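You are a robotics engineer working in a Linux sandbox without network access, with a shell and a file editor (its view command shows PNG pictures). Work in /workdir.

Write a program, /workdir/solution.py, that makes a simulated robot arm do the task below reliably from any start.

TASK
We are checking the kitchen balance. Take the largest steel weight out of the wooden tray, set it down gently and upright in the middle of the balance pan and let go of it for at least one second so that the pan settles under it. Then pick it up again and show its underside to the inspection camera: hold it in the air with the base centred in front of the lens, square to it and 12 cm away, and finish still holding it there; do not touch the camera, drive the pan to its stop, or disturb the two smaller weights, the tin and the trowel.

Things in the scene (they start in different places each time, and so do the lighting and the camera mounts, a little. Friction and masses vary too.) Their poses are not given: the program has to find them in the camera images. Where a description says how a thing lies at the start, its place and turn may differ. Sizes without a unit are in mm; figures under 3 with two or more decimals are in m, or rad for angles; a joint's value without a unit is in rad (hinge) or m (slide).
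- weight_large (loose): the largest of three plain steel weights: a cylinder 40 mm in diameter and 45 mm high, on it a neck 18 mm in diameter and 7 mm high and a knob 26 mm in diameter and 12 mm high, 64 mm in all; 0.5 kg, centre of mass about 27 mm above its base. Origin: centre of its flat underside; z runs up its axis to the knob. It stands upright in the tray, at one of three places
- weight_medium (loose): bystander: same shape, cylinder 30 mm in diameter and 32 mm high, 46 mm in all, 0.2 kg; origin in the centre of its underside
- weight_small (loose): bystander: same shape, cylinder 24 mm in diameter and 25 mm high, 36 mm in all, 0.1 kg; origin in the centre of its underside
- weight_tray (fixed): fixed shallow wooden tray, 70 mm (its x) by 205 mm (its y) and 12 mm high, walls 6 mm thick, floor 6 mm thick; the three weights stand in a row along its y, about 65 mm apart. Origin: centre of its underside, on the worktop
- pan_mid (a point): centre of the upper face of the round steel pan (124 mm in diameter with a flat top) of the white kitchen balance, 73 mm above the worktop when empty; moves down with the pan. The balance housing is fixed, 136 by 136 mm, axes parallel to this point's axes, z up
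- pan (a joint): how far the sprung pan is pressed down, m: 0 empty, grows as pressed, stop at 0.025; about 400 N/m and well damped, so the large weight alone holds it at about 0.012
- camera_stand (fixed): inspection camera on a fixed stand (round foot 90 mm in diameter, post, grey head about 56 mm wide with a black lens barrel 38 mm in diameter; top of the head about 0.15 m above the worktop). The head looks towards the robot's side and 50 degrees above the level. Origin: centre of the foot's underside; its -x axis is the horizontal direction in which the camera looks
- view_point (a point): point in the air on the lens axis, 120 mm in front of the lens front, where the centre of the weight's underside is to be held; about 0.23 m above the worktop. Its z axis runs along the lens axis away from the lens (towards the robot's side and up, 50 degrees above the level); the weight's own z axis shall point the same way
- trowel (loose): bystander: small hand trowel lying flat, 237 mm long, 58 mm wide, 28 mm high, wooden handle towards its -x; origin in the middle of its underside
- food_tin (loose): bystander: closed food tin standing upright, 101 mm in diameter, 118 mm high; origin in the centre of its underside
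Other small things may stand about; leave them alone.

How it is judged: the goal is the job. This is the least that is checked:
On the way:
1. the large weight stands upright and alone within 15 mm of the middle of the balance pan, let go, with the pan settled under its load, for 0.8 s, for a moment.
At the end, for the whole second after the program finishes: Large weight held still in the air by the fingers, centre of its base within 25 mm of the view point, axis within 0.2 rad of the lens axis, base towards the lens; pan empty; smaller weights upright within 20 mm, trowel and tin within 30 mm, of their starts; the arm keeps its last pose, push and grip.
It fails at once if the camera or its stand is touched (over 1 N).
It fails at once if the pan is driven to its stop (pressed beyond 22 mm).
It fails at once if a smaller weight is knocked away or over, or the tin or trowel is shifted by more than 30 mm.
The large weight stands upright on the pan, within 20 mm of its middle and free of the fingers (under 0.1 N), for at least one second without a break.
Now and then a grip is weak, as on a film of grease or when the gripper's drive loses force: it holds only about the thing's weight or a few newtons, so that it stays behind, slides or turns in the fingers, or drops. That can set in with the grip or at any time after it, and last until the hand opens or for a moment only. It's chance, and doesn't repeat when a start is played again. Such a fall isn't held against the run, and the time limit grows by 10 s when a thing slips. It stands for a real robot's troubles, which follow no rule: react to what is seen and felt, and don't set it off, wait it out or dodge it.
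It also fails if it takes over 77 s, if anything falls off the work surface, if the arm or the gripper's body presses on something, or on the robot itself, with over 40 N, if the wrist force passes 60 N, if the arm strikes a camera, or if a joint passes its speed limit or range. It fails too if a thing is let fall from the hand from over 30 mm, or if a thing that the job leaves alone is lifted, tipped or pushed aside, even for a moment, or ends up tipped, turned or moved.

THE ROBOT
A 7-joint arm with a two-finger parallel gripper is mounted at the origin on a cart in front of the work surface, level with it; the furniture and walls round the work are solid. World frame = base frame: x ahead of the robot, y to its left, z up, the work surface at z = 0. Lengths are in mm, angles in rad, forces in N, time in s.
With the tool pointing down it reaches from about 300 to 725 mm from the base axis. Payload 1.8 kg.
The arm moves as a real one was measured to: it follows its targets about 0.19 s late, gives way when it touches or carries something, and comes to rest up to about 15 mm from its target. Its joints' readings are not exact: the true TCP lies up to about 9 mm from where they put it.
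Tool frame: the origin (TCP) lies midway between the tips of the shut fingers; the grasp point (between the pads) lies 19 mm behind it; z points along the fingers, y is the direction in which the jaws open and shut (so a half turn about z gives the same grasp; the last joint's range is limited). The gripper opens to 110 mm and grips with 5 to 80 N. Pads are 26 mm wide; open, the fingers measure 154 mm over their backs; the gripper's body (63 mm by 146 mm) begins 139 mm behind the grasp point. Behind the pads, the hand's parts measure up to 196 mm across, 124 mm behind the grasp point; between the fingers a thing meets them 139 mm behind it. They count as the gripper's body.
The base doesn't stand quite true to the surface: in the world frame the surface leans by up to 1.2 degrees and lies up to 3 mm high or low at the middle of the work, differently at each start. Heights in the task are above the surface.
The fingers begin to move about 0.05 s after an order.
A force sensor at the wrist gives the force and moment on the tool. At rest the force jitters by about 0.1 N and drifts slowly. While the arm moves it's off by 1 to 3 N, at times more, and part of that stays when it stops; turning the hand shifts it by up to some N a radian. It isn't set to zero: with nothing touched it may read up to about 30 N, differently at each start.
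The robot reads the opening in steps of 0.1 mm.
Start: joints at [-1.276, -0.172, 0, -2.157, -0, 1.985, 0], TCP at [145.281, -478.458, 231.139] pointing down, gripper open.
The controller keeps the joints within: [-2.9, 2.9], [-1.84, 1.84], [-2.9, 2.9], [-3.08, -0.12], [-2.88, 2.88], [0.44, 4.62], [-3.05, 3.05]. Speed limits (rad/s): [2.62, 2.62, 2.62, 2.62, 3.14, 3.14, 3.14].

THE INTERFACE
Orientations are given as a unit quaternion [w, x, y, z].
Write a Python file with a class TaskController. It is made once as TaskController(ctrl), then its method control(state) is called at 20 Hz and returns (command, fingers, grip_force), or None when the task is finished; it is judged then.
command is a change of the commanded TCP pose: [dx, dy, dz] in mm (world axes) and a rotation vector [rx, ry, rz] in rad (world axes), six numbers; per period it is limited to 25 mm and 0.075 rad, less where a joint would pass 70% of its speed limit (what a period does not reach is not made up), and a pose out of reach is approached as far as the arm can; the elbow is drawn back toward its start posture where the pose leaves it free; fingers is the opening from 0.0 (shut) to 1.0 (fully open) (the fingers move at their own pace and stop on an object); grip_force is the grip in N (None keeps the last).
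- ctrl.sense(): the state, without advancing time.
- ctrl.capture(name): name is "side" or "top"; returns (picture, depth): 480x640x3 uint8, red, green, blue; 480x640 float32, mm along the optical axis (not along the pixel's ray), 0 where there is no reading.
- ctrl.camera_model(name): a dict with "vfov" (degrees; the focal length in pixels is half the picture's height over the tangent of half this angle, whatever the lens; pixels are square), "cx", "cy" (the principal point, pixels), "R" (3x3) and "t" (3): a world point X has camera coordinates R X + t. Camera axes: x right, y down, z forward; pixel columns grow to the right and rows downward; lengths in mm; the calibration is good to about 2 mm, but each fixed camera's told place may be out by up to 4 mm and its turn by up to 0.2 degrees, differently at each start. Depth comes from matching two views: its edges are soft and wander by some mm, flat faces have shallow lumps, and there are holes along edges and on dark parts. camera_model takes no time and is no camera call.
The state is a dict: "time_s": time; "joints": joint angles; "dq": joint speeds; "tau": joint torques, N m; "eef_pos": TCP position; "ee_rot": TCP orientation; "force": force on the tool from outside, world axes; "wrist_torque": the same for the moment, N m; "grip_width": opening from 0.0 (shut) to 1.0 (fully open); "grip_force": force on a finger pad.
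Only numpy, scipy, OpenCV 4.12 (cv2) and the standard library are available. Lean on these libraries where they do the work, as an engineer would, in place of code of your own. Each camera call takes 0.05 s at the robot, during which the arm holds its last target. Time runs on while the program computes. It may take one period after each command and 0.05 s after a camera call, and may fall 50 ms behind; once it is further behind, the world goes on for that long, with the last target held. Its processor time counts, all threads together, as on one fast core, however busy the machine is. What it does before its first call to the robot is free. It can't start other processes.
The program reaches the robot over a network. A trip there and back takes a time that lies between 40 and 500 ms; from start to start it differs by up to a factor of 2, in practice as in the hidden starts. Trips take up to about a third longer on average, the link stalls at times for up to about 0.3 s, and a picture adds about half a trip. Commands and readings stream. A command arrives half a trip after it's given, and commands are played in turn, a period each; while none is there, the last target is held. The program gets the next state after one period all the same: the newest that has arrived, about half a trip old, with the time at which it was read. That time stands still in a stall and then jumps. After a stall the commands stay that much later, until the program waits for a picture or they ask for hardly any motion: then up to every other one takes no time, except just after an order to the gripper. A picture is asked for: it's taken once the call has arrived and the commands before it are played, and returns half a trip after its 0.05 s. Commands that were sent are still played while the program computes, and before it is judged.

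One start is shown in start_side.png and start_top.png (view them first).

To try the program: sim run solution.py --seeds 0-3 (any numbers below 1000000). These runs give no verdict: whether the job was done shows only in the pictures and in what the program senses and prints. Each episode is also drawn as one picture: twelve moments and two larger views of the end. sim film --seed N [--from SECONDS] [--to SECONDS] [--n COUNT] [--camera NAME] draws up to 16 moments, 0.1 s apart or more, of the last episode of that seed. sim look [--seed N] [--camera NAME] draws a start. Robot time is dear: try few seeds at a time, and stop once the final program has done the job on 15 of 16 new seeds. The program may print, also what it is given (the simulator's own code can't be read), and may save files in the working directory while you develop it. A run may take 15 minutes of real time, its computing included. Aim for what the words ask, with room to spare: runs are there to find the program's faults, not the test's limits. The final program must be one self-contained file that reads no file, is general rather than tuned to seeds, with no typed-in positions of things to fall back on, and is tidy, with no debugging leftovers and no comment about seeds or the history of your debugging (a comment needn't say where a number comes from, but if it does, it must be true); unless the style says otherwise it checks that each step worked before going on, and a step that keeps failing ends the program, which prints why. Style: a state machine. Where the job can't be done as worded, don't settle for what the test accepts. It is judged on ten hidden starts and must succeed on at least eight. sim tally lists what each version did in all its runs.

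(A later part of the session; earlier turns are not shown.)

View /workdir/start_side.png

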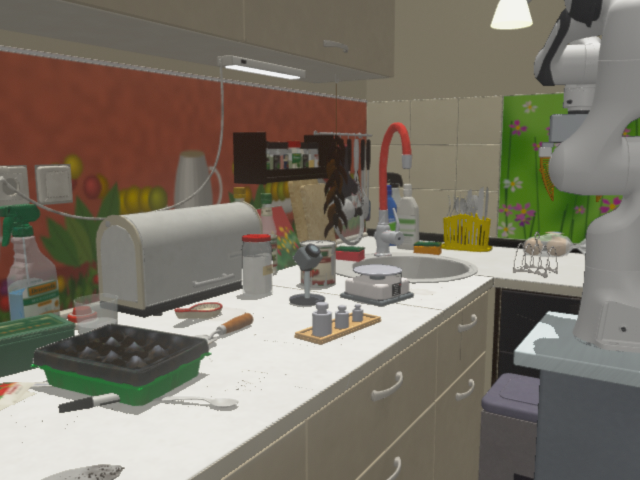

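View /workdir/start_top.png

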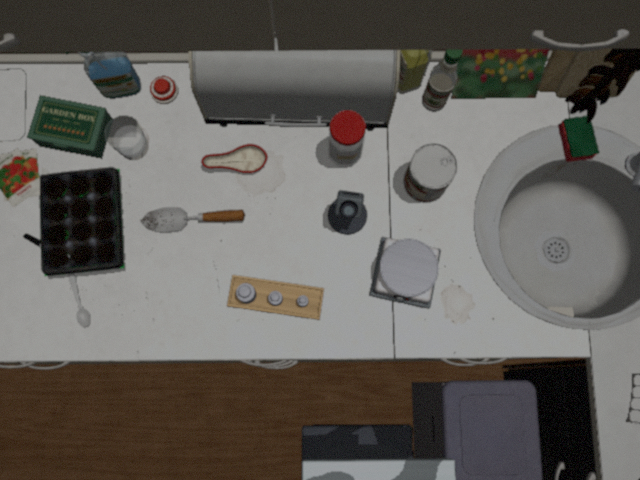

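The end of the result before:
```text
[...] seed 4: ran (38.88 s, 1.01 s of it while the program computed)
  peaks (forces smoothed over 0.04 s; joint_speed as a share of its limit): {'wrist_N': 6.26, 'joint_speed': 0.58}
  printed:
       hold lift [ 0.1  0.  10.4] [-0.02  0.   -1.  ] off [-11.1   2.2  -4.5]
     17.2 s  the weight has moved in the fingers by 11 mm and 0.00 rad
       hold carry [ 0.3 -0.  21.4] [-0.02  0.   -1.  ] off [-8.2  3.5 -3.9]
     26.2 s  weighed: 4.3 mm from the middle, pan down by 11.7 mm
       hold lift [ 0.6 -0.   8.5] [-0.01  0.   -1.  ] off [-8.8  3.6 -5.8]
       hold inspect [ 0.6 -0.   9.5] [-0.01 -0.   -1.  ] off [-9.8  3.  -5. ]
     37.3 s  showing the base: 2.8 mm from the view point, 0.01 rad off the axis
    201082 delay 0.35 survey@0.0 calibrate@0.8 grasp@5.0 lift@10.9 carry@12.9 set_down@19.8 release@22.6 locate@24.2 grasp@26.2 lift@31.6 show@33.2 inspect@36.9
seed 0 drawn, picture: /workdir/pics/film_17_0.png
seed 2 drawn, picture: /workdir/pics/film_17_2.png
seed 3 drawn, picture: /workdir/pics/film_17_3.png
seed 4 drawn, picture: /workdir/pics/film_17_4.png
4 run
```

```bash
cd /workdir; NOM=1 python3 rp.py 2735556 7073277 201082; cat > lg.py <<'E'
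import pickle,sys,numpy as np
np.set_printoptions(suppress=True)
log,pics=pickle.load(open(f'logs/r{sys.argv[1]}.pk','rb'))
a,b=map(float,sys.argv[2:4]);k=int(sys.argv[4]) if len(sys.argv)>4 else 3
for cur,st,ref,sent,op in log[::k]:
    if a<=st['time_s']<=b: print(f"{st['time_s']:.2f}",cur,ref.round(1),'err',(st['eef_pos']-ref).round(1),'trim',(sent-ref).round(1),'F',st['force'].round(1),round(st['grip_width']*110,1),round(st['grip_force'],1))
E
python3 lg.py 7073277 13 37 4
```

View /workdir/m.png

```text
    0.79 0.79 [-3.  0. 13.] [ 0.1 -0.  -1. ] 2735556 lift side [-0.   0.  13.5] [-0.  0. -1.] [ 1.  -0.2  3.1]
    0.81 0.82 [ 3. -0. 22.] [ 0.  0. -1.] 2735556 carry side [-0.  -0.  21.5] [ 0.  0. -1.] [1.2 0.3 1.2]
    0.91 0.94 [-6. -0. 12.] [ 0.2   0.   -0.98] 2735556 lift side [-0.   0.  12.5] [ 0. -0. -1.] [ 0.3  0.4 -1.2]
    0.7 0.72 [-3.  0. 10.] [ 0.  0. -1.] 2735556 inspect side [ 0.  0. 10.] [-0.  0. -1.] [-0.3 -0.2 -0. ]
    0.51 0.53 [ 3.  0. 11.] [ 0.  0. -1.] 7073277 lift side [ 0.  0. 11.] [ 0.  0. -1.] [-0.5 -0.8  1.1]
    0.85 0.88 [-3. -0. 16.] [ 0.2  -0.   -0.98] 7073277 carry side [ 0.  -0.  18.5] [-0. -0. -1.] [ 3.   2.  -1.9]
    0.63 0.67 [-3. -0. 15.] [ 0. -0. -1.] 7073277 lift side [ 0. -0. 13.] [-0. -0. -1.] [-0.3 -0.4  1.2]
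    0.85 0.88 [3. 0. 8.] [-0.1  0.  -1. ] 7073277 inspect side [-0.   0.   8.5] [ 0.  0. -1.] [-1.4 -0.6 -1.6]
    0.87 0.9 [ 9. -0.  9.] [-0.1  0.  -1. ] 7073277 inspect side [ 0. -0.  7.] [ 0.  0. -1.] [ 0.3  0.2 -0.4]
    0.43 0.46 [ 3.  0. 12.] [ 0. -0. -1.] 201082 lift side [ 0.  0. 12.] [ 0. -0. -1.] [-0.7 -1.   1.6]
    0.84 0.87 [-3. -0. 21.] [ 0.1  0.  -1. ] 201082 carry side [ 0.  -0.  21.5] [-0.  0. -1.] [3.  1.3 0.6]
    0.93 0.96 [ 3. -0.  6.] [ 0.2  -0.   -0.98] 201082 lift side [-0.   0.   8.5] [-0.  0. -1.] [-0.6  0.1 -1.9]
    0.76 0.78 [-3. -0.  9.] [ 0. -0. -1.] 201082 inspect side [ 0.  -0.   9.5] [-0. -0. -1.] [-1.  -0.7  0.8]
13.14 lift [554.6 401.3 103.9] err [ 6.2  4.1 -9.6] trim [-2.2  4.6 -6.3] F [ -1.3  -3.3 -20.3] 37.2 44.9
13.73 carry [554.3 400.1 104.3] err [  6.2   5.  -10.1] trim [-3.7  3.7 -4.6] F [ -1.3  -3.1 -20.7] 37.2 44.9
13.92 carry [550.1 377.7 110.8] err [ 10.4  27.3 -16.5] trim [-5.7  2.4 -2.2] F [ -1.3  -3.1 -21. ] 37.2 44.9
14.13 carry [542.7 334.2 122.7] err [ 16.8  65.5 -27.3] trim [-7.5  2.4  0.1] F [ -0.6  -1.6 -21.1] 37.2 44.9
14.33 carry [537.1 289.5 132.8] err [ 17.2  81.5 -28.1] trim [-7.5  2.4  0.1] F [ -1.   -1.1 -21.9] 37.2 44.9
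14.53 carry [534.7 244.8 139.8] err [ 14.   79.2 -18.8] trim [-7.5  2.4  0.1] F [ -2.2  -3.4 -21.3] 37.2 44.9
14.72 carry [536.2 200.1 142.8] err [ 4.8 72.7 -8.7] trim [-7.5  2.4  0.1] F [ -1.7  -3.3 -19.9] 37.2 44.9
14.93 carry [542.1 155.4 141.5] err [-6.  71.  -1.6] trim [-7.5  2.4  0.1] F [ -2.8  -2.9 -20.6] 37.2 44.9
15.11 carry [552.1 110.6 136. ] err [-16.3  74.1   4.9] trim [-7.5  2.4  0.1] F [ -2.8  -2.8 -20.3] 37.2 44.9
15.33 carry [565.8  65.9 126.8] err [-24.8  68.2  11.2] trim [-7.5  2.4  0.1] F [ -2.2  -2.8 -20.1] 37.2 44.9
15.53 carry [582.2  21.2 115. ] err [-33.6  71.   17.7] trim [-7.5  2.4  0.1] F [ -1.9  -4.2 -21.4] 37.2 44.9
15.72 carry [596.7 -15.4 104.3] err [-39.   63.1  22.5] trim [-7.5  2.4  0.1] F [ -1.   -3.1 -19.8] 37.2 44.9
15.93 carry [600.  -23.5 101.8] err [-32.6  28.1  12.2] trim [-7.5  2.4  0.1] F [ -1.   -3.4 -20.4] 37.2 44.9
16.13 carry [600.  -23.5 101.8] err [-23.1  -2.9   0.8] trim [-7.5  2.4  0.1] F [ -1.6  -5.1 -21.8] 37.2 44.9
16.32 carry [600.  -23.5 101.8] err [-19.1  -6.6  -2. ] trim [-5.7  4.1  1.2] F [ -1.2  -3.9 -20.9] 37.2 44.9
16.52 carry [600.  -23.5 101.8] err [-17.2  -1.1  -1. ] trim [-3.4  2.3  1.5] F [ -1.7  -3.6 -20.8] 37.2 44.9
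16.73 carry [600.  -23.5 101.8] err [-14.8   0.9   0.7] trim [-1.1  0.3  0.5] F [ -1.9  -3.6 -21. ] 37.2 44.9
16.79 carry [600.  -23.5 101.8] err [-13.9   0.4   1.2] trim [-0.2  0.6 -0.7] F [ -1.8  -3.7 -21. ] 37.2 44.9
17.12 carry [600.  -23.5 101.8] err [-10.7  -3.1   0.3] trim [ 2.1  2.5 -1. ] F [ -1.6  -3.3 -21. ] 37.2 44.9
17.32 carry [600.  -23.5 101.8] err [-10.   -2.3  -1.2] trim [ 4.4  3.4 -0.8] F [ -1.7  -3.3 -21.1] 37.2 44.9
17.52 carry [600.  -23.5 101.8] err [-8.2 -0.2 -1.6] trim [ 6.8  3.8 -0.2] F [ -1.8  -3.4 -21.2] 37.2 44.9
17.73 carry [600.  -23.5 101.8] err [-5.2  1.3 -1.3] trim [7.6 2.6 0.2] F [ -1.9  -3.6 -21. ] 37.2 44.9
17.92 carry [600.  -23.5 101.8] err [-2.2  1.9 -1.1] trim [7.8 1.8 0.5] F [ -1.8  -3.7 -20.9] 37.2 44.9
18.12 carry [600.  -23.5 101.8] err [-0.1  1.3 -0.9] trim [8.  1.3 0.8] F [ -1.4  -3.4 -20.9] 37.2 44.9
18.71 carry [600.  -23.5 101.9] err [ 1.4  0.2 -0.4] trim [7.7 1.1 1. ] F [ -1.6  -3.3 -20.8] 37.2 44.9
18.92 carry [598.7 -24.4 105.8] err [ 2.6  1.2 -4.4] trim [7.3 1.  1.1] F [ -1.8  -3.3 -20.8] 37.2 44.9
18.97 carry [597.  -25.6 111.3] err [ 4.3  2.4 -9.9] trim [7.  0.9 1.2] F [ -1.6  -3.1 -20.9] 37.2 44.9
19.32 carry [596.9 -25.6 111.7] err [ 5.9  1.8 -9. ] trim [6.3 1.  1. ] F [ -1.6  -3.3 -20.8] 37.2 44.9
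19.52 carry [596.9 -25.6 111.7] err [ 7.8  0.9 -7.3] trim [4.7 1.1 1.4] F [ -1.5  -3.6 -20.9] 37.2 44.9
19.72 carry [596.9 -25.6 111.7] err [ 8.5  0.6 -6.5] trim [2.4 0.9 3.6] F [ -1.6  -3.7 -20.9] 37.2 44.9
19.92 carry [596.9 -25.6 111.7] err [ 8.6  1.  -6.4] trim [0.  0.6 5.8] F [ -1.9  -3.4 -21.2] 37.2 44.9
20.11 carry [596.9 -25.6 111.7] err [ 8.5  1.2 -4.8] trim [-2.3  0.2  7.6] F [ -1.8  -3.5 -21.3] 37.2 44.9
20.32 carry [596.9 -25.6 111.7] err [ 7.7  1.1 -1.5] trim [-4.7 -0.2  7.9] F [ -1.6  -3.5 -20.8] 37.2 44.9
20.50 carry [596.9 -25.6 111.7] err [7.  0.8 1.2] trim [-7.  -0.4  7.3] F [ -1.5  -3.3 -21. ] 37.2 44.9
20.73 carry [596.9 -25.6 111.7] err [4.9 0.7 2.5] trim [-9.  -0.7  6.6] F [ -1.3  -3.4 -21. ] 37.2 44.9
20.90 carry [596.9 -25.6 111.7] err [2.  0.6 1.9] trim [-9.3 -0.9  6. ] F [ -1.8  -3.9 -20.7] 37.2 44.9
21.12 carry [596.9 -25.6 111.7] err [-1.5  0.7  1. ] trim [-9.1 -1.1  5.5] F [ -1.7  -3.5 -20.8] 37.2 44.9
21.32 carry [596.9 -25.6 111.7] err [-3.1  0.7  0.6] trim [-8.3 -1.3  5.3] F [ -1.7  -3.5 -20.8] 37.2 44.9
21.52 carry [596.9 -25.6 111.7] err [-3.4  0.6  0.4] trim [-7.2 -1.5  5.1] F [ -1.6  -3.5 -20.9] 37.2 44.9
21.72 set_down [596.9 -25.6 109.2] err [-3.4  0.6  2.9] trim [-6.  -1.7  5.1] F [ -1.5  -3.7 -20.6] 37.2 44.9
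21.93 set_down [596.9 -25.6 104.2] err [-3.4  0.5  7.9] trim [-4.9 -1.9  5.1] F [ -1.6  -3.5 -21. ] 37.2 44.9
22.12 set_down [596.9 -25.6  99.2] err [-3.5  0.4 12.8] trim [-3.7 -2.1  5.1] F [ -1.3  -3.6 -20.7] 37.2 44.9
22.32 set_down [596.9 -25.6  94.2] err [-5.1  0.4 16.4] trim [-2.3 -2.2  5.1] F [ -1.5  -3.5 -20.8] 37.2 44.9
22.52 set_down [596.9 -25.6  89.2] err [-7.4  0.4 18. ] trim [-0.9 -2.3  5.1] F [ -1.6  -3.6 -20.9] 37.2 44.9
22.72 set_down [596.9 -25.6  84.2] err [-8.7  0.4 18.2] trim [ 1.3 -2.5  5.1] F [ -1.6  -3.3 -20.7] 37.2 44.9
22.91 set_down [596.9 -25.6  79.2] err [-7.7  0.2 18.1] trim [ 3.7 -2.6  5.1] F [ -1.8  -3.7 -20.8] 37.2 44.9
23.12 set_down [596.9 -25.6  74.2] err [-6.4  0.1 17.6] trim [ 5.9 -2.6  5.1] F [ -1.9  -3.8 -20.6] 37.2 44.9
23.32 set_down [596.9 -25.6  70.4] err [-5.1  0.  15.8] trim [ 7.2 -2.6  5.1] F [ -1.7  -3.4 -20.9] 37.2 44.9
23.52 set_down [596.9 -25.6  70.4] err [-4.   0.  11.4] trim [ 7.2 -2.6  5.1] F [ -2.2  -3.6 -19.1] 37.2 44.9
23.72 set_down [596.9 -25.6  70.4] err [-3.   0.   9.1] trim [ 7.2 -2.6  5.1] F [ -2.2  -3.6 -18.5] 37.2 44.9
23.92 set_down [596.9 -25.6  66.7] err [-3.   0.  12.5] trim [ 8.  -2.6  5.1] F [ -2.3  -3.7 -18.4] 37.2 44.9
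24.12 set_down [596.9 -25.6  61.7] err [-2.7  0.  17.3] trim [ 8.9 -2.6  5.1] F [ -2.   -3.5 -17.8] 37.2 44.9
24.32 set_down [596.9 -25.6  61.7] err [-1.7  0.  15.1] trim [ 8.9 -2.6  5.1] F [ -2.5  -3.8 -17.2] 37.2 44.9
24.52 set_down [596.9 -25.6  61.7] err [-1.3  0.1 12.4] trim [ 8.9 -2.6  5.1] F [ -2.6  -3.5 -16.6] 37.2 44.9
24.71 release [596.9 -25.6  61.7] err [-1.2  0.1 12.3] trim [ 8.9 -2.6  5.1] F [ -2.8  -3.7 -16.3] 37.2 44.9
24.92 release [596.9 -25.6  61.7] err [ 0.3  0.2 12.9] trim [ 8.9 -2.6  5.1] F [ -1.6  -3.6 -16.1] 47.2 0.0
25.06 release [596.9 -25.6  61.7] err [ 2.  0. 14.] trim [ 8.9 -2.6  5.1] F [ -1.8  -3.6 -16. ] 60.6 0.0
25.31 release [599.2 -25.7  76. ] err [0. 0. 0.] trim [ 6.6 -2.5 -9.3] F [ -1.6  -3.6 -16.3] 65.9 0.0
25.52 release [599.1 -25.7  82.8] err [ 0.1  0.1 -6.8] trim [ 6.6 -2.5 -9.3] F [ -1.6  -3.5 -16. ] 65.9 0.0
25.72 release [598.8 -25.7 113.5] err [  0.5   0.1 -37.4] trim [ 6.6 -2.6 -9.3] F [ -1.7  -3.6 -16.1] 65.9 0.0
25.92 release [598.4 -25.7 144.2] err [  5.2  -0.  -64.5] trim [ 6.3 -2.6 -9. ] F [ -1.4  -4.  -17.3] 66.1 0.0
26.12 release [598.3 -25.7 151. ] err [ 11.8  -0.1 -48.6] trim [ 5.9 -2.6 -8.7] F [ -2.7  -3.9 -17.3] 66.1 0.3
26.32 locate [596.4 -25.7 151.3] err [ 15.5  -0.1 -15.4] trim [ 4.8 -2.6 -8.6] F [ -2.   -3.7 -15.1] 66.1 0.0
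26.37 locate [560.1 -24.4 156.7] err [ 52.   -1.3 -14.2] trim [ 4.2 -2.6 -8.5] F [ -1.6  -3.6 -15.3] 66.1 0.0
26.72 locate [489.6 -21.9 167.2] err [120.8  -3.7 -16.9] trim [ 3.5 -2.7 -8.6] F [ -1.4  -3.9 -15.8] 66.1 0.0
26.91 locate [417.1 -19.4 178. ] err [177.8  -6.  -30.1] trim [ 3.5 -2.8 -8.6] F [  0.2  -3.6 -17. ] 66.1 0.0
27.11 locate [350.5 -17.  187.9] err [191.8  -6.7 -32.5] trim [ 3.5 -2.8 -8.6] F [ -0.6  -3.5 -17.1] 66.1 0.0
27.32 locate [326.8 -16.2 191.4] err [139.1  -3.9 -18.4] trim [ 3.5 -2.8 -8.6] F [ -0.9  -3.1 -16.3] 65.9 0.0
27.52 locate [326.5 -16.2 191.4] err [63.6 -0.  -4.2] trim [ 3.5 -2.8 -8.6] F [ -2.5  -3.3 -16.2] 65.9 0.0
27.72 grasp [326.5 -16.2 191.4] err [19.7  2.2  2.5] trim [ 3.5 -3.  -8.9] F [ -3.3  -3.  -15.2] 65.9 0.0
28.27 grasp [332.2 -16.3 190.5] err [2.6 2.8 1.3] trim [ 2.3 -4.  -9. ] F [ -1.6  -3.6 -16. ] 66.1 0.0
28.48 grasp [357.9 -17.1 186.3] err [-23.1   2.7   5.5] trim [ 0.5 -4.6 -9. ] F [ -1.1  -3.2 -15.9] 66.1 0.0
28.68 grasp [389.3 -18.  181.2] err [-54.7  -0.2   8.8] trim [ 0.5 -4.6 -9. ] F [ -1.9  -3.5 -16.2] 66.1 0.0
28.88 grasp [420.7 -19.  176. ] err [-69.9  -4.8  12. ] trim [ 0.5 -4.6 -9. ] F [ -2.4  -2.9 -16.2] 66.1 0.0
29.07 grasp [452.1 -19.9 170.9] err [-71.9  -6.2  14. ] trim [ 0.5 -4.6 -9. ] F [ -1.   -3.9 -16.1] 66.1 0.0
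29.28 grasp [483.5 -20.9 165.8] err [-70.3  -6.9  13.3] trim [ 0.5 -4.6 -9. ] F [ -1.6  -3.1 -16.1] 66.1 0.0
29.48 grasp [514.9 -21.8 160.6] err [-70.4  -6.9  12.7] trim [ 0.5 -4.6 -9. ] F [ -0.3  -3.5 -15.8] 66.1 0.0
29.67 grasp [546.3 -22.8 155.5] err [-73.3  -5.4  13.2] trim [ 0.5 -4.6 -9. ] F [ -1.6  -3.5 -15.5] 65.9 0.0
29.88 grasp [576.9 -23.7 150.5] err [-70.7  -3.3  13.1] trim [ 0.5 -4.6 -9. ] F [ -1.2  -4.1 -15.9] 65.9 0.0
30.07 grasp [592.6 -24.2 148. ] err [-53.3  -2.3  10.4] trim [ 0.5 -4.6 -9. ] F [ -0.6  -4.2 -16.7] 65.9 0.0
30.27 grasp [593.4 -24.2 147.8] err [-21.5  -2.7   4.8] trim [ 0.5 -4.6 -9. ] F [ -0.3  -3.9 -15.7] 65.9 0.0
30.48 grasp [593.4 -24.2 147.8] err [-1.1 -3.3 -1.4] trim [ 0.5 -4.6 -9. ] F [ -0.2  -4.1 -16. ] 65.9 0.0
30.63 grasp [593.4 -24.2 147.8] err [ 3.5 -3.4 -3.5] trim [ 0.7 -3.7 -8.7] F [ -0.8  -3.6 -16.2] 65.9 0.0
30.63 grasp [593.4 -24.2 147.8] err [ 3.5 -3.4 -3.5] trim [ 0.7 -3.7 -8.7] F [ -0.8  -3.6 -16.2] 65.9 0.0
31.07 grasp [593.4 -24.2 147.8] err [ 4.3 -3.1 -2.4] trim [-0.7 -2.6 -7.8] F [ -0.5  -3.7 -16.1] 65.9 0.0
31.27 grasp [593.4 -24.2 147.8] err [ 4.5 -2.5 -2.4] trim [-2.2 -1.7 -7. ] F [ -0.4  -3.7 -16.1] 65.9 0.0
31.48 grasp [593.4 -24.2 147.8] err [ 4.4 -2.  -2.4] trim [-3.7 -1.  -6.2] F [ -0.5  -3.6 -16.3] 65.9 0.0
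31.68 grasp [593.4 -24.2 147.8] err [ 4.3 -0.6 -2.5] trim [-5.2 -0.6 -5.4] F [ -0.6  -3.5 -15.6] 65.9 0.0
31.88 grasp [593.4 -24.2 147.7] err [ 4.1  0.6 -2.6] trim [-6.6 -0.6 -4.5] F [ -0.7  -3.5 -16.3] 65.9 0.0
32.08 grasp [593.5 -24.1 141.2] err [3.9 1.2 3.8] trim [-7.9 -1.  -3.6] F [ -0.6  -3.5 -16.2] 65.9 0.0
32.27 grasp [593.6 -23.8 122.8] err [ 3.4  1.1 22.5] trim [-9.2 -1.4 -2.7] F [ -0.5  -3.4 -16.2] 65.9 0.0
32.48 grasp [593.8 -23.5 102.8] err [ 3.1  0.6 43.3] trim [-10.3  -1.9  -2.7] F [ -0.6  -3.5 -15.9] 65.9 0.0
32.68 grasp [593.9 -23.2  83.4] err [-2.  -0.1 58.2] trim [-10.5  -2.1  -2.8] F [ -0.4  -3.7 -15.5] 65.9 0.0
32.87 grasp [594.  -23.1  73.4] err [-8.9 -0.6 54.9] trim [-9.  -2.3 -3.7] F [ -1.1  -3.6 -15.8] 65.9 0.0
33.08 grasp [594.  -23.   72.8] err [-10.9  -0.6  33.5] trim [-6.7 -2.3 -4.2] F [ -0.8  -3.8 -16.2] 65.9 0.0
33.27 grasp [594.  -23.   72.8] err [-11.2  -0.6  14.1] trim [-4.3 -2.2 -4.3] F [ -0.6  -3.5 -16.7] 65.9 0.0
33.48 grasp [594.  -23.   72.8] err [-10.1  -0.5   5.1] trim [-2.  -2.1 -4. ] F [ -0.4  -3.5 -16.2] 65.9 0.0
33.67 grasp [594.  -23.   72.8] err [-8.7 -0.5  5. ] trim [ 0.4 -1.9 -5. ] F [ -0.6  -3.7 -16. ] 65.9 0.0
33.87 grasp [594.  -23.   72.8] err [-7.4 -0.4  5.2] trim [ 2.7 -1.7 -6.7] F [ -0.7  -3.5 -16. ] 65.9 0.0
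34.08 grasp [594.  -23.   72.8] err [-6.2 -0.4  5.5] trim [ 4.9 -1.6 -8.5] F [ -0.3  -3.5 -15.8] 65.9 0.0
34.27 grasp [594.  -23.   72.8] err [-4.8 -0.3  5.2] trim [  6.7  -1.5 -10.4] F [ -0.4  -3.5 -16.1] 65.9 0.0
34.47 grasp [594.  -23.   72.8] err [-3.5 -0.3  3.4] trim [  8.1  -1.4 -11.8] F [ -0.4  -3.5 -16.1] 65.9 0.0
34.67 grasp [594.  -23.   72.8] err [-1.4 -0.3  1.3] trim [  8.6  -1.3 -12.2] F [ -0.7  -3.5 -16.1] 65.9 0.0
34.87 grasp [594.  -23.   72.8] err [ 0.2 -0.3 -0.4] trim [  8.7  -1.2 -12.3] F [ -0.6  -3.7 -15.9] 65.9 0.0
35.08 grasp [594.  -23.   72.8] err [ 1.4 -0.3 -1.7] trim [  8.3  -1.1 -11.8] F [ -0.5  -3.8 -16.1] 65.9 0.0
35.27 grasp [594.  -23.   72.8] err [ 2.  -0.3 -2.1] trim [  7.7  -1.  -11.1] F [ -0.5  -3.5 -16.1] 65.9 0.0
35.48 grasp [594.  -23.   72.8] err [ 2.2 -0.3 -2.1] trim [  7.4  -1.  -10.8] F [ -0.6  -3.5 -16.1] 65.9 0.0
35.67 grasp [594.  -23.   72.8] err [ 2.2 -0.3 -2.1] trim [  7.4  -1.  -10.8] F [ -0.7  -3.4 -16.1] 65.9 0.0
35.88 grasp [594.  -23.   72.8] err [ 2.2 -0.4 -2.1] trim [  7.4  -1.  -10.8] F [ -0.5  -3.5 -16. ] 51.6 0.0
36.07 lift [596.3 -23.4  61.8] err [0. 0. 9.] trim [ 5.1 -0.6 -0.3] F [ -1.1  -3.4 -15.9] 37.2 44.9
36.27 lift [596.3 -23.4  65.1] err [-0.  -0.   5.7] trim [ 5.1 -0.6 -2.7] F [ -0.9  -3.3 -16.2] 37.2 44.9
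36.48 lift [596.3 -23.4  80. ] err [-0.  -0.  -9.2] trim [ 5.1 -0.6 -5. ] F [ -0.9  -3.4 -15.9] 37.2 44.9
36.67 lift [596.3 -23.4  96.7] err [ -0.   0. -26.] trim [ 5.1 -0.6 -5.6] F [ -0.8  -3.4 -16.1] 37.2 44.9
36.88 lift [596.3 -23.4 102.7] err [  1.   -0.2 -31.1] trim [ 5.  -0.6 -5.6] F [ -1.4  -3.5 -17.5] 37.2 44.9
```

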